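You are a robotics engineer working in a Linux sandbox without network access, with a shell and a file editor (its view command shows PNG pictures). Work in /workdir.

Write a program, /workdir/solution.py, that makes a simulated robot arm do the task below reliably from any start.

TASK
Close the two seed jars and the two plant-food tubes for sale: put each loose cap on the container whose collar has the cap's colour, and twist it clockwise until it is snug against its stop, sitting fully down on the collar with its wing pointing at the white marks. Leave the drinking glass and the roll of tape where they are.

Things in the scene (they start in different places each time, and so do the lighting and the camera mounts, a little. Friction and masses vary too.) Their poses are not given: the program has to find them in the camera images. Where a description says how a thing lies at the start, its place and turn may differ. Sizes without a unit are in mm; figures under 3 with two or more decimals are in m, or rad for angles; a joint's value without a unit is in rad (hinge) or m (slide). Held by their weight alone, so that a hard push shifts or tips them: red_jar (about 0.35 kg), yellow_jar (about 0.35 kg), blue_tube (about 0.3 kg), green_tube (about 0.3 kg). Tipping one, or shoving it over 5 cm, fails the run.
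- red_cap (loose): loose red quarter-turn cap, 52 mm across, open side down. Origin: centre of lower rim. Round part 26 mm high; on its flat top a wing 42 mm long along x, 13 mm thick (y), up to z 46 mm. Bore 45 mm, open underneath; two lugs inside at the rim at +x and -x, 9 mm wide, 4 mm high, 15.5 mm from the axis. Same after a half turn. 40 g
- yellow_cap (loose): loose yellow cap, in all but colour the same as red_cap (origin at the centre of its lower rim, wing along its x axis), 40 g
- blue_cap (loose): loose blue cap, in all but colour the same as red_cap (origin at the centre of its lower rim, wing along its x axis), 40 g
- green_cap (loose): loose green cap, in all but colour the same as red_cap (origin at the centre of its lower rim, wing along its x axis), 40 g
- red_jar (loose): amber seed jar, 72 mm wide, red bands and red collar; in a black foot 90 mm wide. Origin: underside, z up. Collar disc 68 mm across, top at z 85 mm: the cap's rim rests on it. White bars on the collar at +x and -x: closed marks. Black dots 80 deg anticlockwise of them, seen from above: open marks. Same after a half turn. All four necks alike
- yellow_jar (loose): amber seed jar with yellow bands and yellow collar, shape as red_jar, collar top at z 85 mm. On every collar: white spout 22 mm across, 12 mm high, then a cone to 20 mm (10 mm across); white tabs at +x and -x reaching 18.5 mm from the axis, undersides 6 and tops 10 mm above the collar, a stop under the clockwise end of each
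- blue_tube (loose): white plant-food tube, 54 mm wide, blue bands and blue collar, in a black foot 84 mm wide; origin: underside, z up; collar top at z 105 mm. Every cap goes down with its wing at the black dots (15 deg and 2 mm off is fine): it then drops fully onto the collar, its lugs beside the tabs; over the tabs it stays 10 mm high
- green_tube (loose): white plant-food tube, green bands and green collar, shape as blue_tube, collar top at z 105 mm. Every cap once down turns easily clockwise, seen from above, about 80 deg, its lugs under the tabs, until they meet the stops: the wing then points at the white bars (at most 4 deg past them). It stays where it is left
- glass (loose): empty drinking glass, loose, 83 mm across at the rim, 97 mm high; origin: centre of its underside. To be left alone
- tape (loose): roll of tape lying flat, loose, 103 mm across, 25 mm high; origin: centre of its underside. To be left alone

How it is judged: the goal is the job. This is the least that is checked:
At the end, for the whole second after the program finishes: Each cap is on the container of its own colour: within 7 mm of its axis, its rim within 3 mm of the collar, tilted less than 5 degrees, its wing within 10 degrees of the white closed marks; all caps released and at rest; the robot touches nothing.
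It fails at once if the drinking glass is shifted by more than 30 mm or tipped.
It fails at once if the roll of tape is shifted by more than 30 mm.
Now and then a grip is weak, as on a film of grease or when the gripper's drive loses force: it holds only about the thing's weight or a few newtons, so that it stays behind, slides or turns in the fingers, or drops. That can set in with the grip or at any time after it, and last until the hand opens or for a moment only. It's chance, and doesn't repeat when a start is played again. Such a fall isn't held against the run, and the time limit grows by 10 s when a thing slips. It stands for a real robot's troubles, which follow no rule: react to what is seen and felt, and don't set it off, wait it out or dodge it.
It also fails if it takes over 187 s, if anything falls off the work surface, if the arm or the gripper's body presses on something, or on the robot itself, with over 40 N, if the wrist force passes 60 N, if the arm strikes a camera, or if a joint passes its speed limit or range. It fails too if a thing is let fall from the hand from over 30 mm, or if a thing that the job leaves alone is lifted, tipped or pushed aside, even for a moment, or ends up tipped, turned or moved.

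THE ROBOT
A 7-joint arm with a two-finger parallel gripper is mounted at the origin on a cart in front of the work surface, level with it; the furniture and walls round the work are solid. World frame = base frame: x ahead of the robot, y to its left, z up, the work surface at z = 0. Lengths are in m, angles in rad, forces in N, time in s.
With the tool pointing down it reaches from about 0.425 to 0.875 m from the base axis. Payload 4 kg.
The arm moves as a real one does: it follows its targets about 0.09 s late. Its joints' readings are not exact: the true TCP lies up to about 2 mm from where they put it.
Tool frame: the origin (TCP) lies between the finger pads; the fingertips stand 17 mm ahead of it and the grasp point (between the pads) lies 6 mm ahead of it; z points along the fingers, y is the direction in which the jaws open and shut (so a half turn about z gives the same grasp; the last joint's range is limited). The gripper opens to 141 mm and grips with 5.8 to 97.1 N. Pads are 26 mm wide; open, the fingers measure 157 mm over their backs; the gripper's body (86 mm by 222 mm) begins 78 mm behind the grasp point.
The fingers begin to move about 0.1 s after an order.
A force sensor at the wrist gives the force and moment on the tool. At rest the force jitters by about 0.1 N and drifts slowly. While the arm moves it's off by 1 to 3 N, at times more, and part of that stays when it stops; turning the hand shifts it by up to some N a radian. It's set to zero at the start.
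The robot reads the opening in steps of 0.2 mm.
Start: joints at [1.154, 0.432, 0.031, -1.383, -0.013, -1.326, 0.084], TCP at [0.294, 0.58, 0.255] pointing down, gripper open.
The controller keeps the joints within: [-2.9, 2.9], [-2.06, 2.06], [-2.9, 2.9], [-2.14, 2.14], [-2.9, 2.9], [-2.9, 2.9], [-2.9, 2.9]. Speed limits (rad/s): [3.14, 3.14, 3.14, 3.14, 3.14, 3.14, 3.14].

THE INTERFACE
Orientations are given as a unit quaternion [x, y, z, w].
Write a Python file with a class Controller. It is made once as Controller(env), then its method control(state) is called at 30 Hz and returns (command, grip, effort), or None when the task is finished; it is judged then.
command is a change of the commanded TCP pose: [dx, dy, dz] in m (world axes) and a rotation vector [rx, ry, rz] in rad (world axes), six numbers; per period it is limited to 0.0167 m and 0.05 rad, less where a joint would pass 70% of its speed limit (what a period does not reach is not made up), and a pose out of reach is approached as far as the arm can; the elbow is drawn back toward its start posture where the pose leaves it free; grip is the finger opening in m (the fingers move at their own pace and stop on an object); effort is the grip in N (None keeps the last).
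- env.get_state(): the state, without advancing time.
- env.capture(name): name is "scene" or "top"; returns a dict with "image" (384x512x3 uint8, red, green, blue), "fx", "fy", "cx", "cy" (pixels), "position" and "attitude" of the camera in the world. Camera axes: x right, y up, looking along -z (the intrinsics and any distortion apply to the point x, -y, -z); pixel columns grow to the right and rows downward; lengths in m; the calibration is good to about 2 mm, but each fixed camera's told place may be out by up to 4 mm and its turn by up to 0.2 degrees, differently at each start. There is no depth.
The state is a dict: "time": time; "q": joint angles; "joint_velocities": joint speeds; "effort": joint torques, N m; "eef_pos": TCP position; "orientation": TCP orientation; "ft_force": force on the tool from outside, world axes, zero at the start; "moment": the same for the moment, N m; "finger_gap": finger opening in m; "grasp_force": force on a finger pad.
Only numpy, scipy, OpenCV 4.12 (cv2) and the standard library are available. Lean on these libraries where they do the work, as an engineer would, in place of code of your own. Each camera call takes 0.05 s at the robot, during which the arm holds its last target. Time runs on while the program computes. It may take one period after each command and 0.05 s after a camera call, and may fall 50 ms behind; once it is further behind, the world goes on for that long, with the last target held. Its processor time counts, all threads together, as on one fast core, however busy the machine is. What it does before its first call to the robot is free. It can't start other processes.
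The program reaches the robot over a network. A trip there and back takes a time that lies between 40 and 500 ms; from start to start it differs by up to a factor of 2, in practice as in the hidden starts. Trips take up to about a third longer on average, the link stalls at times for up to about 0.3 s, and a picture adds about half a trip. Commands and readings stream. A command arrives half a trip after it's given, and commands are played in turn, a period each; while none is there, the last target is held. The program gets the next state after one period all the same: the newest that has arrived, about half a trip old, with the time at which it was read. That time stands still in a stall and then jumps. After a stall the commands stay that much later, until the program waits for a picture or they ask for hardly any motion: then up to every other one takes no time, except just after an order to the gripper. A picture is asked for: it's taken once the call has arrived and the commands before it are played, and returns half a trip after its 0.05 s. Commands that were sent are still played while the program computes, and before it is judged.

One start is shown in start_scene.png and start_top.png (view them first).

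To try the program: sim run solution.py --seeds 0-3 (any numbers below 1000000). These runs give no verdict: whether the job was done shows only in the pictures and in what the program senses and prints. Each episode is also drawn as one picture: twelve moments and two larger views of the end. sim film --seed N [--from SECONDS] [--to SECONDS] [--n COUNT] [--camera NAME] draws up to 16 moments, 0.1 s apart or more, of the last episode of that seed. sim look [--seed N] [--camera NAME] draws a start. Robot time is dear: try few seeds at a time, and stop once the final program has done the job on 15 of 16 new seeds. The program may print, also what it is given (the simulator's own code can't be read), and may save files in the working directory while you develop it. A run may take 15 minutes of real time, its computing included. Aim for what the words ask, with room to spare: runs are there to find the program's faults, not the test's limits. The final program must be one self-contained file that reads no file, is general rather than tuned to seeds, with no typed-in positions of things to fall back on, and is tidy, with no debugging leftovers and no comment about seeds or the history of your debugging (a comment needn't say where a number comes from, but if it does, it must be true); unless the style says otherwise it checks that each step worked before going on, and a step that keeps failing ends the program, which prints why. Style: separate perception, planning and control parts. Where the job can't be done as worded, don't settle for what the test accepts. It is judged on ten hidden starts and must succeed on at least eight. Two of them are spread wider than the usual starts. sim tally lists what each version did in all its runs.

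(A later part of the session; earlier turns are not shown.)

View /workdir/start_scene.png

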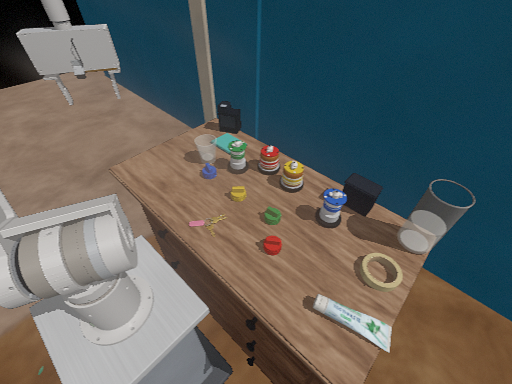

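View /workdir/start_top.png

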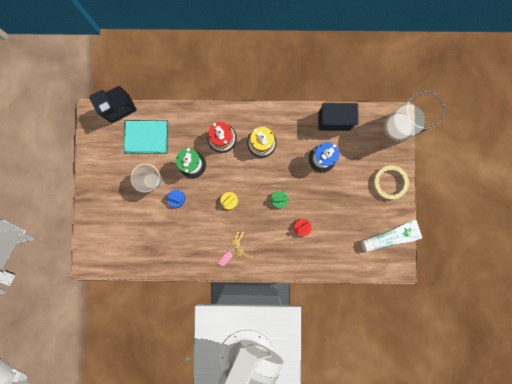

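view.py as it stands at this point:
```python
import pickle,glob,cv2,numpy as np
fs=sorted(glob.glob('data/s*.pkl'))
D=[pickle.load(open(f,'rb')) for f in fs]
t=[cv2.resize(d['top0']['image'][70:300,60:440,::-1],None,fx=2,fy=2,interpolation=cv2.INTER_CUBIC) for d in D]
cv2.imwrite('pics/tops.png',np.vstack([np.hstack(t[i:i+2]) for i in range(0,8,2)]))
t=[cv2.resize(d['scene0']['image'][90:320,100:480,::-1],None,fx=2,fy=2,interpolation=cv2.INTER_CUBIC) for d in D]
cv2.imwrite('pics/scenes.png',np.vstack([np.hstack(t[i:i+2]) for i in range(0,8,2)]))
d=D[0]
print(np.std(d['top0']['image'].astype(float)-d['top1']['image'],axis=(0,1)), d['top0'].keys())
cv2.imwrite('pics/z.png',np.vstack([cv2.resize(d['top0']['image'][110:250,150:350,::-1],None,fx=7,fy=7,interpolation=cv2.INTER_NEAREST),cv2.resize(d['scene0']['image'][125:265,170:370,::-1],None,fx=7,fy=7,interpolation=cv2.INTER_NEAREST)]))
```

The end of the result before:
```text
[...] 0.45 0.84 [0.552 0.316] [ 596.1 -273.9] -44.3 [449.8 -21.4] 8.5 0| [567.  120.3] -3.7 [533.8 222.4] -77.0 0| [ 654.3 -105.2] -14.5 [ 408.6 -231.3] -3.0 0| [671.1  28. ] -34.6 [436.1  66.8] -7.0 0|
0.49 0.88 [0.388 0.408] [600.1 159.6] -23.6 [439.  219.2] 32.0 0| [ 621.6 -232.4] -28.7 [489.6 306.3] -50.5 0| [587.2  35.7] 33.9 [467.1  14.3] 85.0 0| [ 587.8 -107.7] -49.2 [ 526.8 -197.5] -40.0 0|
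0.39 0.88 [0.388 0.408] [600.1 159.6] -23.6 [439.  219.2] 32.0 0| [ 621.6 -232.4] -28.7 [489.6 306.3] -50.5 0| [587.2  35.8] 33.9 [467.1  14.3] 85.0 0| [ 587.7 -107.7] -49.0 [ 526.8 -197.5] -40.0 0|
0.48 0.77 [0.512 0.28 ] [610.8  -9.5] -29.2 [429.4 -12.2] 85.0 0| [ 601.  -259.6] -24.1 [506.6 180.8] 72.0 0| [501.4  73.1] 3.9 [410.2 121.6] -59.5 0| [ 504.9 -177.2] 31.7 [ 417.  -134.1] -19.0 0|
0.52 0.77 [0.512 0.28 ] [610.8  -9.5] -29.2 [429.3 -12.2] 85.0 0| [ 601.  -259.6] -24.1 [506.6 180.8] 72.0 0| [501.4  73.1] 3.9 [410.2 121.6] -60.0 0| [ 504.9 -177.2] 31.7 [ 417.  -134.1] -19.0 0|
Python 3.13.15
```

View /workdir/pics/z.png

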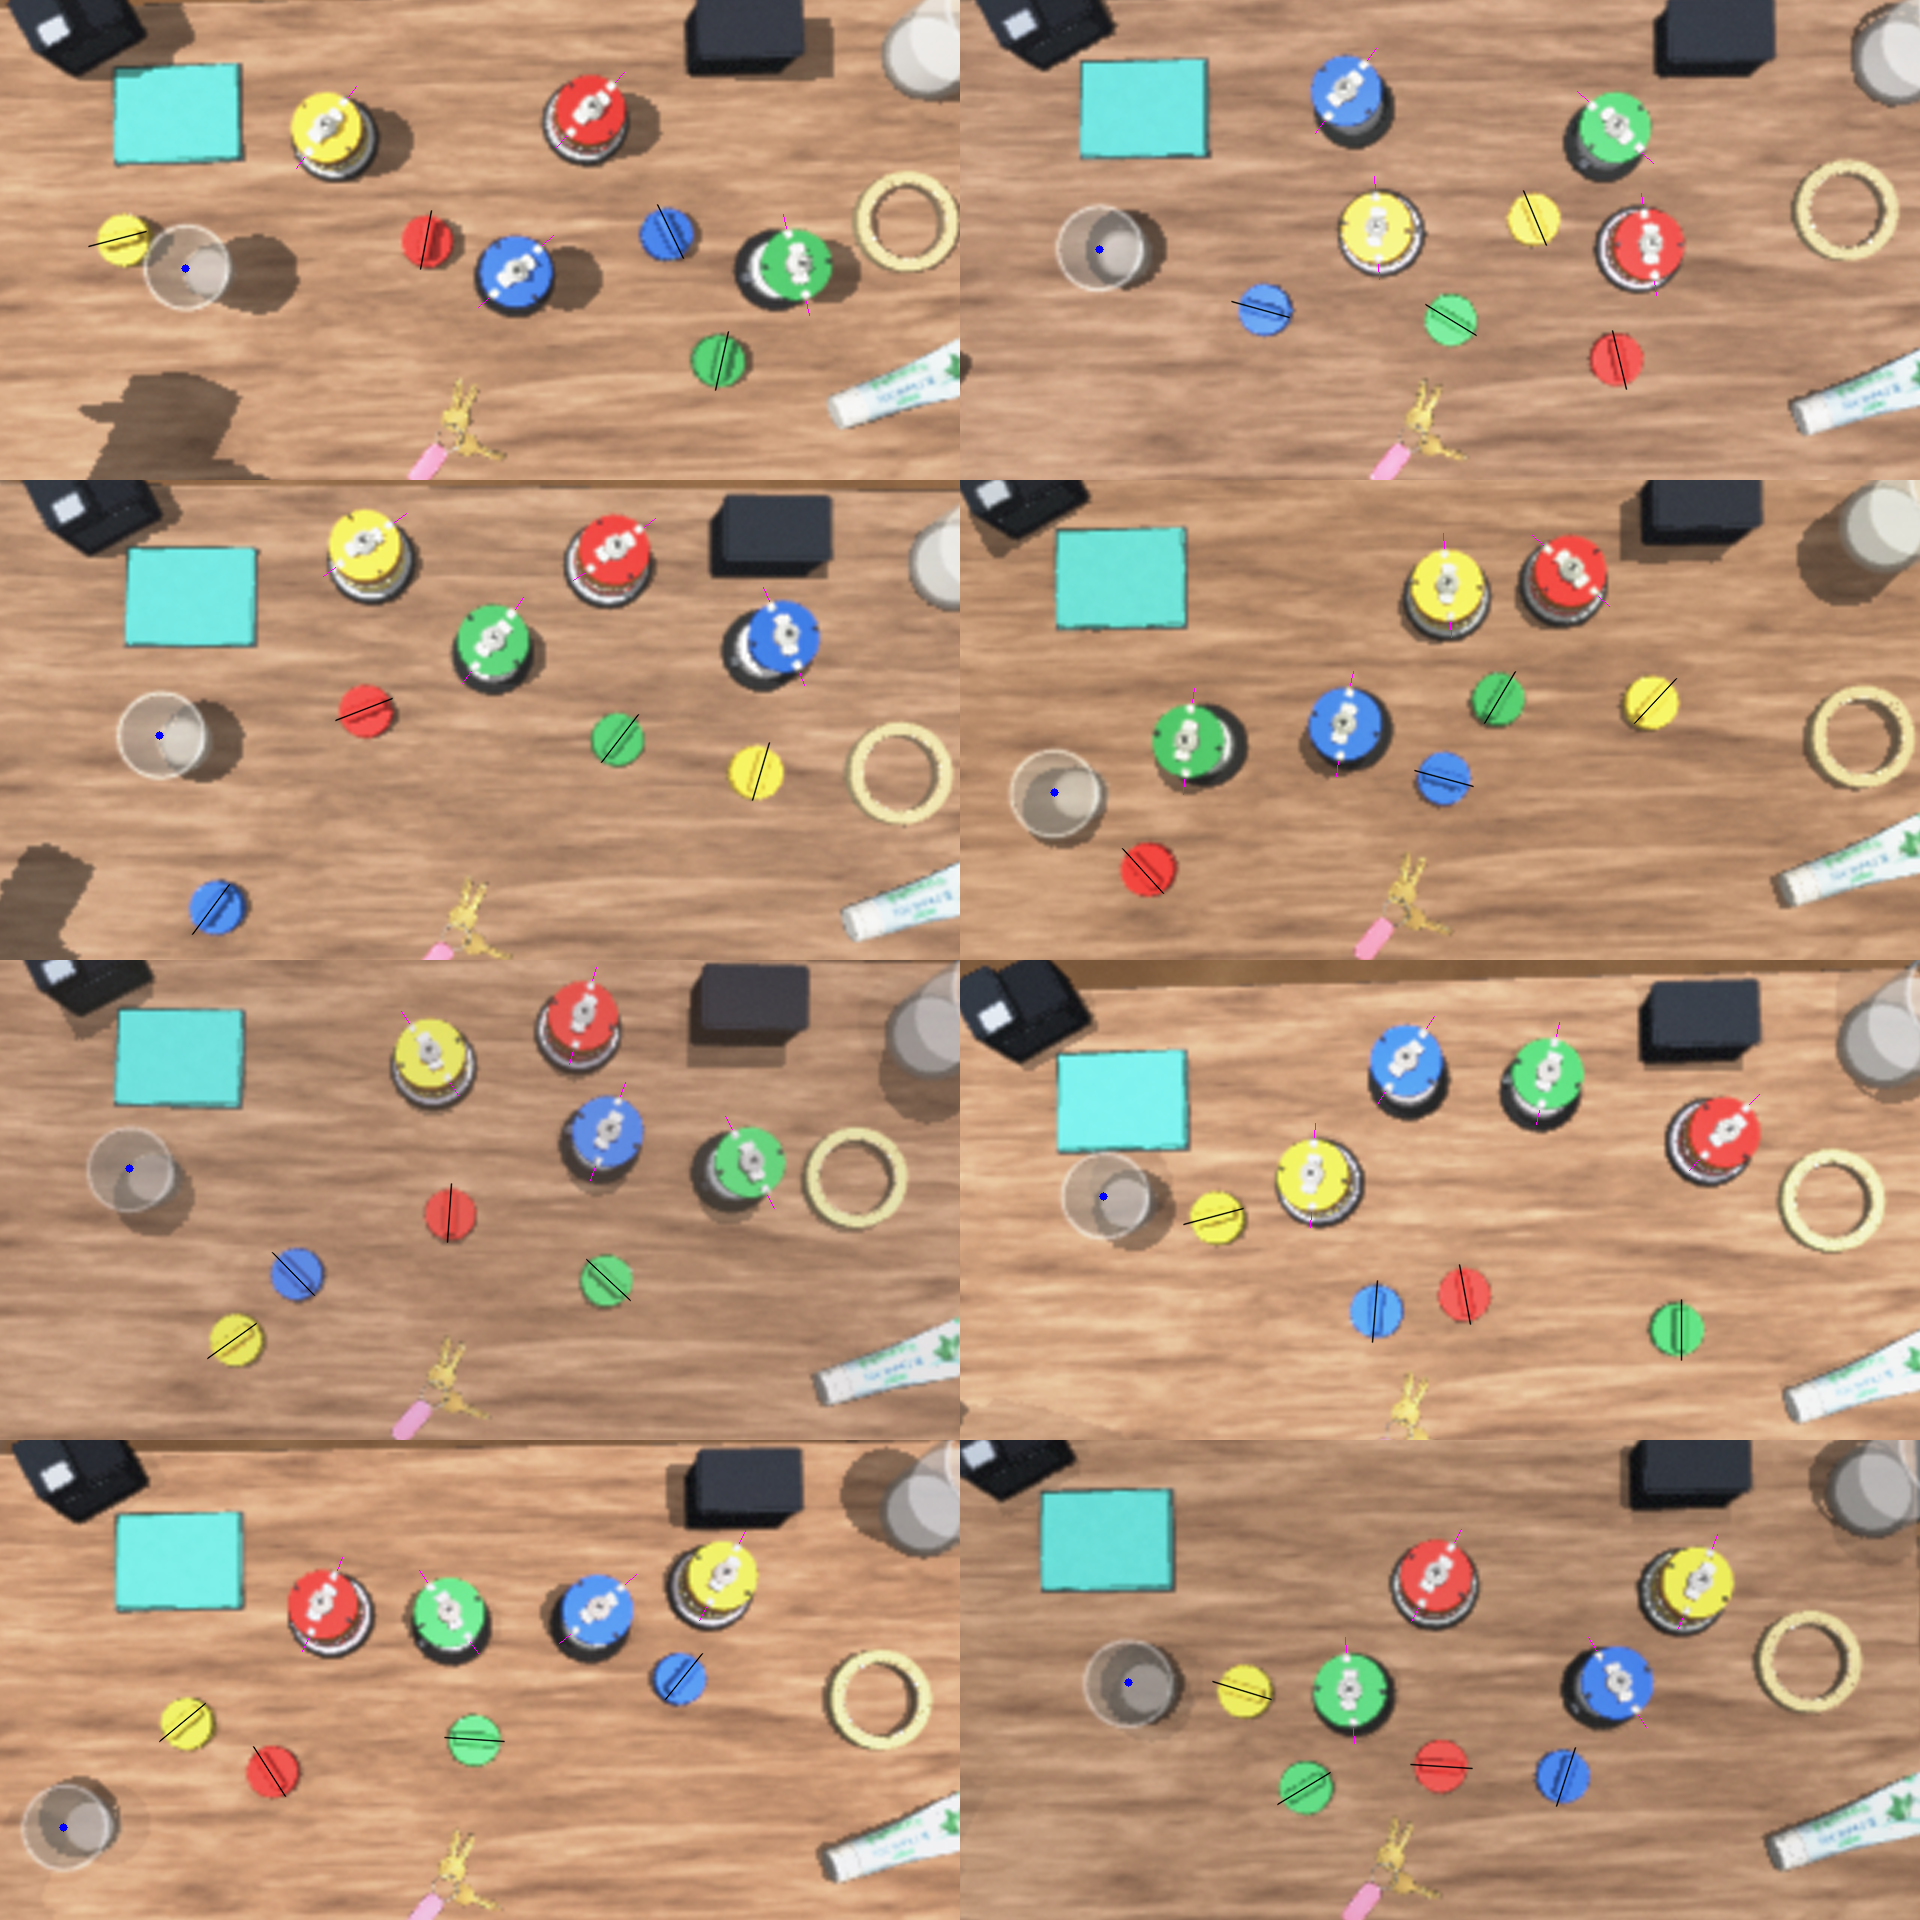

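```bash
cd /workdir; cat > exp1.py <<'E'
import sys,pickle
sys.path.insert(0,'/workdir')
E
cat p_head.py p_perc.py >> exp1.py; cat >> exp1.py <<'E'
def rot(yaw): return Rotation.from_euler('z',yaw)*Rotation.from_euler('x',np.pi)
class Controller:
    def __init__(s,env):
        s.env=env; s.g=None; s.log=[]; s.tag=''; s.shots=[]
    def control(s,st):
        s.st=st
        if s.g is None:
            s.p=np.array(st['eef_pos']); x=Rotation.from_quat(st['orientation']).apply([1,0,0]); s.yaw=bearing(x); s.grip=.14; s.eff=20; s.g=s.run()
        c=next(s.g,None)
        s.log.append((s.tag,s.p.copy(),s.yaw,s.grip,st))
        if c is None:
            pickle.dump((s.log,s.shots),open('/workdir/data/exp1.pkl','wb')); return None
        return c,s.grip,s.eff
    def step(s,p,yaw):
        c=np.r_[p-s.p,0,0,yaw-s.yaw]; s.p=np.array(p,float); s.yaw=yaw
        yield c
    def wait(s,t):
        for i in range(int(t*30)): yield np.zeros(6)
    def move(s,p,yaw,v=.3,w=1.0,polar=False):
        p0,y0=s.p.copy(),s.yaw; p=np.array(p,float)
        n=int(30*max(.3,1.57*np.linalg.norm(p-p0)/v,1.57*abs(yaw-y0)/w))
        for i in range(1,n+1):
            u=.5-.5*np.cos(np.pi*i/n); q=p0+u*(p-p0)
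            if polar: q[:2]=unit(bearing(p0)+u*(bearing(p)-bearing(p0)))*((1-u)*np.hypot(*p0[:2])+u*np.hypot(*p[:2]))
            yield from s.step(q,y0+u*(yaw-y0))
    def fix(s):
        yield from s.wait(.7)
        e=s.p-s.st['eef_pos']; r=(rot(s.yaw)*Rotation.from_quat(s.st['orientation']).inv()).as_rotvec()
        print(s.tag,'%.1f'%s.st['time'],'err',np.round(e*1e3,2),np.round(r/DEG,2),np.round(s.st['q'],2),np.round(s.st['ft_force'],1))
        if s.tag=='first': yield np.r_[e,r]; yield from s.wait(.5)
    def look(s):
        sh=s.env.capture('top'); s.shots.append((sh,s.env.capture('scene'))); return Perception(sh).scene()
    def run(s):
        home,hy=s.p.copy(),s.yaw
        S=s.look(); put={}
        s.tag='first'; yield from s.fix()
        for c in('blue','red','green','yellow'):
            cap=S.pairs[c].cap; s.tag=c
            b=bearing(cap.xy); y=b+wrap_half_turn(cap.yaw-b); y1=b+wrap_half_turn(y+np.pi/2-b)
            s.grip=.066
            yield from s.move([*cap.xy,.2],y1,polar=True); yield from s.fix()
            z=.047 if c!='green' else .054
            yield from s.move([*cap.xy,z],y1); yield from s.fix()
            s.grip=0;s.eff=10; yield from s.wait(1.2); print('gap',s.st['finger_gap'],s.st['grasp_force'])
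            s.grip=.06; yield from s.wait(.7)
            if c!='green':
                yield from s.move(s.p,y); yield from s.fix()
                s.grip=0; yield from s.wait(1.4); print('gap',s.st['finger_gap'],s.st['grasp_force'])
                s.grip=.03; yield from s.wait(.7)
            put[c]=(np.array(s.st['eef_pos'][:2]),s.yaw)
            if c in('blue','yellow'):
                s.tag='touch'+c; f0=s.st['ft_force'][2]
                while s.st['ft_force'][2]-f0<3 and s.p[2]>.036: yield from s.step(s.p-[0,0,.0001],s.yaw)
                yield from s.wait(.7)
            yield from s.move([*cap.xy,.2],s.yaw)
        s.tag='home'; yield from s.move(home,hy,polar=True); yield from s.fix()
        S2=s.look(); offs=[]
        for c in put:
            offs.append(put[c][0]-S2.pairs[c].cap.xy)
            print(c,put[c][0],'off',np.round(offs[-1]*1e3,2),wrap_half_turn(put[c][1]-S2.pairs[c].cap.yaw)/DEG)
        off=np.mean([offs[1],offs[3]],0)
        for c in('red','yellow'):
            xy,y=put[c]; s.tag='pick'+c; s.grip=.03
            yield from s.move([*xy,.2],y,polar=True); yield from s.move([*xy,.047],y); yield from s.fix()
            s.grip=0;s.eff=30; yield from s.wait(1); yield from s.move([*xy,.2],y)
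            col=S2.pairs[c].collar; xy=col.xy+off; b=bearing(xy); y=b+40*DEG+wrap_half_turn(col.yaw+OPEN_ANGLE-b-40*DEG)
            s.tag='carry'; yield from s.move([*xy,.2],y); yield from s.move([*xy,.085+.047+.016],y); yield from s.fix()
            s.tag='insert'+c; f0=s.st['ft_force'][2]
            while s.st['ft_force'][2]-f0<3 and s.p[2]>.125: yield from s.step(s.p-[0,0,.0002],s.yaw)
            yield from s.wait(.6); 
            while s.st['ft_force'][2]-f0>2 and s.p[2]<.15: yield from s.step(s.p+[0,0,.0001],s.yaw)
            yield from s.wait(.5)
            s.tag='twist'+c
            for i in range(100): yield from s.step(s.p,s.yaw-DEG*(1 if i<70 else .8))
            yield from s.wait(1); s.grip=.03; yield from s.wait(.8)
            yield from s.move([*xy,.2],s.yaw)
        s.tag='home'; yield from s.move(home,hy,polar=True); yield from s.fix()
        S3=s.look(); print(S2,S3,sep='\n')
E
sim run exp1.py --seeds 2; ls pics
```

```text
seed 2: ran (107.31 s, 0.67 s of it while the program computed)
  peaks (forces smoothed over 0.04 s; joint_speed as a share of its limit): {'wrist_N': 21.96, 'joint_speed': 0.42}
  printed:
    first 1.4 err [-0.02  0.01 -0.02] [ 0.1  -0.13 -0.  ] [ 1.15  0.43  0.03 -1.39 -0.01 -1.32  0.09] [ 0.2 -0.1 -0.1]
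    blue 6.8 err [-1.1  -0.89 -2.24] [ 0.16 -0.   -0.04] [ 0.01  0.37 -0.33 -1.65  0.12 -1.15  0.8 ] [-3.6 -0.3 -0.3]
    blue 8.3 err [-0.68 -0.36 -1.48] [ 0.14 -0.08  0.03] [-0.1   0.51 -0.19 -1.82  0.13 -0.82  0.8 ] [-4.   0.2  0.1]
    gap 0.041832 9.999947547912598
    blue 13.3 err [-0.77 -0.82 -3.18] [ 0.04  0.2  -0.08] [-0.35  0.44  0.13 -1.9  -0.08 -0.8  -0.59] [-1.1 -1.3  0. ]
    gap 0.012936 9.999977499246597
    red 21.5 err [ 0.08  0.67 -2.61] [-0.05  0.14  0.01] [ 0.1   0.22  0.14 -1.8  -0.03 -1.12 -1.1 ] [ 0.1  0.2 -0. ]
    red 23.0 err [-1.89  1.09 -2.69] [-0.11  0.19  0.14] [ 0.17  0.42  0.04 -1.94 -0.02 -0.78 -1.11] [0.2 0.  0.1]
    gap 0.041832 9.999736547470093
    red 28.0 err [-1.96 -1.03 -1.67] [0.15 0.12 0.01] [ 0.45  0.5  -0.31 -1.87  0.2  -0.8   0.26] [-2.2 -1.1 -0.1]
    gap 0.012936 9.978342354297638
    green 34.1 err [-1.09 -0.84 -2.27] [ 0.12 -0.1  -0.03] [-0.05  0.19 -0.41 -1.87  0.08 -1.09  1.33] [-3.6  1.3 -0.1]
    green 35.5 err [-1.72 -1.23 -2.85] [ 0.16 -0.03 -0.14] [-0.15  0.38 -0.32 -2.04  0.17 -0.75  1.25] [-4.2  1.5 -0. ]
    gap 0.041832 9.999997168779373
    yellow 42.1 err [-1.2  -0.35 -2.26] [ 0.07  0.16 -0.02] [ 0.53  0.44  0.23 -1.5  -0.11 -1.22  0.54] [-1.7 -1.  -0. ]
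    yellow 43.6 err [-0.81 -0.45 -2.11] [ 0.06  0.16 -0.04] [ 0.6   0.6   0.12 -1.63 -0.09 -0.92  0.53] [-1.3 -1.2  0.4]
    gap 0.041999999999999996 9.99907985329628
    yellow 48.6 err [ 0.66 -1.19 -2.12] [-0.07 -0.06 -0.18] [ 0.52  0.58  0.24 -1.66 -0.16 -0.92 -0.98] [ 0.4  1.3 -0.5]
    gap 0.012936 10.000785738229752
    home 56.9 err [-1.39 -0.57 -2.24] [-0.11  0.14  0.1 ] [ 1.17  0.44  0.   -1.38 -0.   -1.32  0.08] [ 0.2  0.1 -0.8]
    blue [ 0.52477836 -0.18028947] off [-2.29 -0.46] -0.5000000000000071
    red [0.52378486 0.06472303] off [-2.03  0.18] 0.0
    green [ 0.39361682 -0.22731524] off [-0.51  1.31] -89.50000000000003
    yellow [0.53400861 0.37381359] off [-4.31 -0.07] 0.0
    pickred 62.2 err [-1.1  -0.5  -2.15] [0.09 0.12 0.02] [ 0.38  0.48 -0.21 -1.89  0.13 -0.79  0.32] [-2. -1. -0.]
    carry 66.4 err [-1.24 -0.6  -2.85] [ 0.    0.19 -0.09] [-0.08  0.5   0.   -1.53 -0.   -1.11 -0.72] [-0.6 -0.8 -0.6]
    pickyellow 84.7 err [ 0.31  0.25 -1.5 ] [-0.06 -0.09 -0.04] [ 0.55  0.59  0.19 -1.65 -0.13 -0.92 -1.01] [ 0.2  1.2 -0.3]
    carry 89.1 err [-0.91 -1.1  -0.53] [ 0.    0.01 -0.04] [ 0.39  0.53 -0.1  -1.5   0.06 -1.11 -0.47] [-0.5 -0.3 -0.1]
    home 105.0 err [-3.26  0.59 -3.69] [-0.17  0.21  0.18] [ 0.99  0.4   0.27 -1.43 -0.11 -1.32  0.16] [-0.  -0.3  0. ]
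    Scene(pairs={'red': Pair(collar=Pose(xy=array([ 0.64222923, -0.10255594]), yaw=np.float64(-0.7654100443009484)), cap=Pose(xy=array([0.52581868, 0.06454283]), yaw=np.float64(-0.22689280275926293)), capped=False), 'yellow': Pair(collar=Pose(xy=array([0.63253235, 0.15634404]), yaw=np.float64(-0.6498577194723936)), cap=Pose(xy=array([0.53831476, 0.3738851 ]), yaw=np.float64(-1.3439035240356336)), capped=False), 'green': Pair(collar=Pose(xy=array([ 0.48358346, -0.29237414]), yaw=np.float64(0.2163092933390367)), cap=Pose(xy=array([ 0.39412425, -0.22862423]), yaw=np.float64(-0.26179938779914913)), capped=False), 'blue': Pair(collar=Pose(xy=array([ 0.48489539, -0.0243214 ]), yaw=np.float64(-0.8288727024167919)), cap=Pose(xy=array([ 0.52706589, -0.17983117]), yaw=np.float64(0.4276056667386108)), capped=False)}, glass=array([0.498, 0.294]))
    Scene(pairs={'red': Pair(collar=Pose(xy=array([ 0.6424676 , -0.10182034]), yaw=np.float64(-0.7208469521513385)), cap=Pose(xy=array([ 0.6424676 , -0.10182034]), yaw=np.float64(-1.064650843716541)), capped=True), 'yellow': Pair(collar=Pose(xy=array([0.63232527, 0.15776374]), yaw=np.float64(-1.4144320604942031)), cap=Pose(xy=array([0.63232527, 0.15776374]), yaw=np.float64(-0.8813912722571362)), capped=True), 'green': Pair(collar=Pose(xy=array([ 0.48358712, -0.29237922]), yaw=np.float64(0.21647432855763182)), cap=Pose(xy=array([ 0.39413017, -0.22863213]), yaw=np.float64(-0.253072741539178)), capped=False), 'blue': Pair(collar=Pose(xy=array([ 0.48489112, -0.02433896]), yaw=np.float64(-0.8282338490169368)), cap=Pose(xy=array([ 0.52705307, -0.17984778]), yaw=np.float64(0.4276056667386108)), capped=False)}, glass=array([0.498, 0.294]))
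seed 2 drawn, picture: /workdir/pics/film_9_2.png
1 run
film_9_2.png
g.png
scenes.png
tops.png
z.png
```

```bash
cd /workdir; cat > pl.py <<'E'
import pickle,sys,numpy as np,cv2
from scipy.spatial.transform import Rotation as R
def plot(series,t,w=1800,h=170,name='pics/z.png',marks=()):
    ims=[]
    for lab,Y in series:
        Y=np.array(Y).reshape(len(t),-1); im=np.full((h,w,3),255,np.uint8); lo,hi=Y.min(),Y.max()+1e-9
        X=((t-t[0])/(t[-1]-t[0])*(w-1))
        for k in range(int(t[0])+1,int(t[-1])+1):
            x=int((k-t[0])/(t[-1]-t[0])*(w-1)); cv2.line(im,(x,0),(x,h),(235,235,235))
            if k%2==0 and (t[-1]-t[0]<60 or k%10==0): cv2.putText(im,str(k),(x,h-3),0,.4,(0,0,0))
        y0=int((h-10)*(hi/(hi-lo))+5); cv2.line(im,(0,y0),(w,y0),(180,180,180))
        for j in range(Y.shape[1]):
            cv2.polylines(im,[np.c_[X,(h-10)*(hi-Y[:,j])/(hi-lo)+5].astype(np.int32)],False,[(0,0,255),(0,160,0),(255,0,0)][j%3],1,cv2.LINE_AA)
        cv2.putText(im,f'{lab} [{lo:.3g},{hi:.3g}]',(5,14),0,.5,(0,0,0)); im[-1]=0; ims.append(im)
    cv2.imwrite(name,np.vstack(ims))
def show(log,a,b,name):
    L=[l for l in log if a<=l[4]['time']<=b]; t=L[0][4]['time']+np.arange(len(L))/30
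    P=np.array([l[4]['eef_pos'] for l in L]); C=np.array([l[1] for l in L])
    yaw=np.unwrap([np.arctan2(*R.from_quat(l[4]['orientation']).apply([1,0,0])[1::-1]) for l in L])
    zc=np.percentile(P[:,2],5)
    plot([('err',np.clip((P-C)*1e3,-6,6)),('z',np.clip(np.c_[C[:,2],P[:,2]],0,zc+.02)*1e3),('yaw',np.degrees(np.c_[[l[2] for l in L],yaw])),('F',[l[4]['ft_force'] for l in L]),('Mxy',[l[4]['moment'][:2] for l in L]),('Mz',[l[4]['moment'][2] for l in L]),('gap',np.clip([l[4]['finger_gap']*1e3 for l in L],0,70)),('gf',[l[4]['grasp_force'] for l in L])],t,name=name)
if __name__=='__main__':
    log,shots=pickle.load(open(sys.argv[1],'rb'))[:2]
    for i,(a,b) in enumerate(zip(sys.argv[2::2],sys.argv[3::2])): show(log,float(a),float(b),'pics/p%d.png'%i)
E
python3 pl.py data/exp1.pkl 5 22 61 82 84 103; python3 -c "
import pickle,cv2,numpy as np
l,s=pickle.load(open('data/exp1.pkl','rb'))
cv2.imwrite('pics/z.png',np.vstack([cv2.resize(s[2][0]['image'][110:190,170:330,::-1],None,fx=8,fy=8,interpolation=cv2.INTER_CUBIC),cv2.resize(s[2][1]['image'][120:200,200:360,::-1],None,fx=8,fy=8,interpolation=cv2.INTER_CUBIC)]))"
```

View /workdir/pics/p0.png

View /workdir/pics/p1.png

View /workdir/pics/p2.png

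View /workdir/pics/z.png

View /workdir/pics/film_9_2.png

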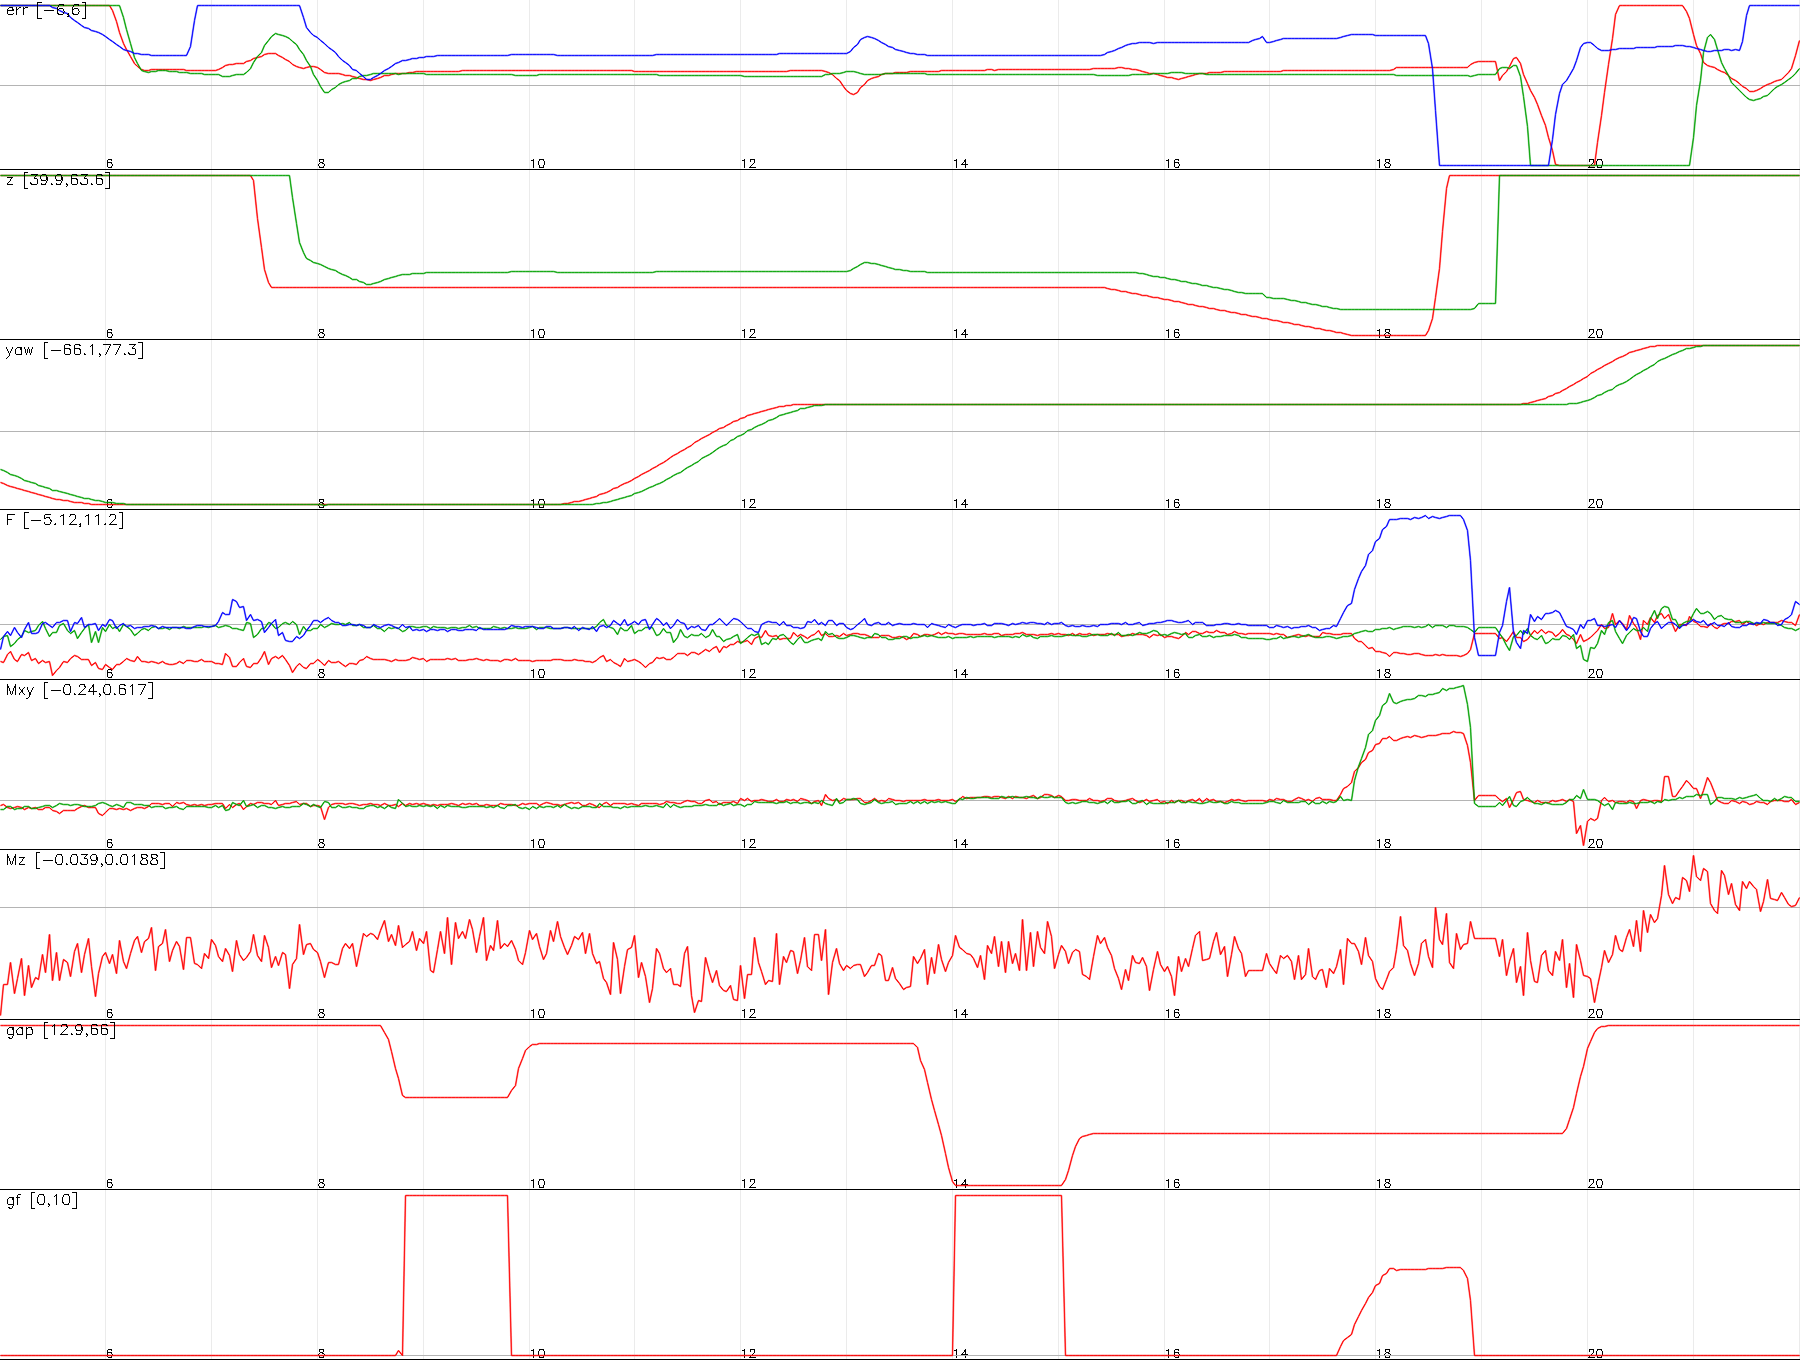

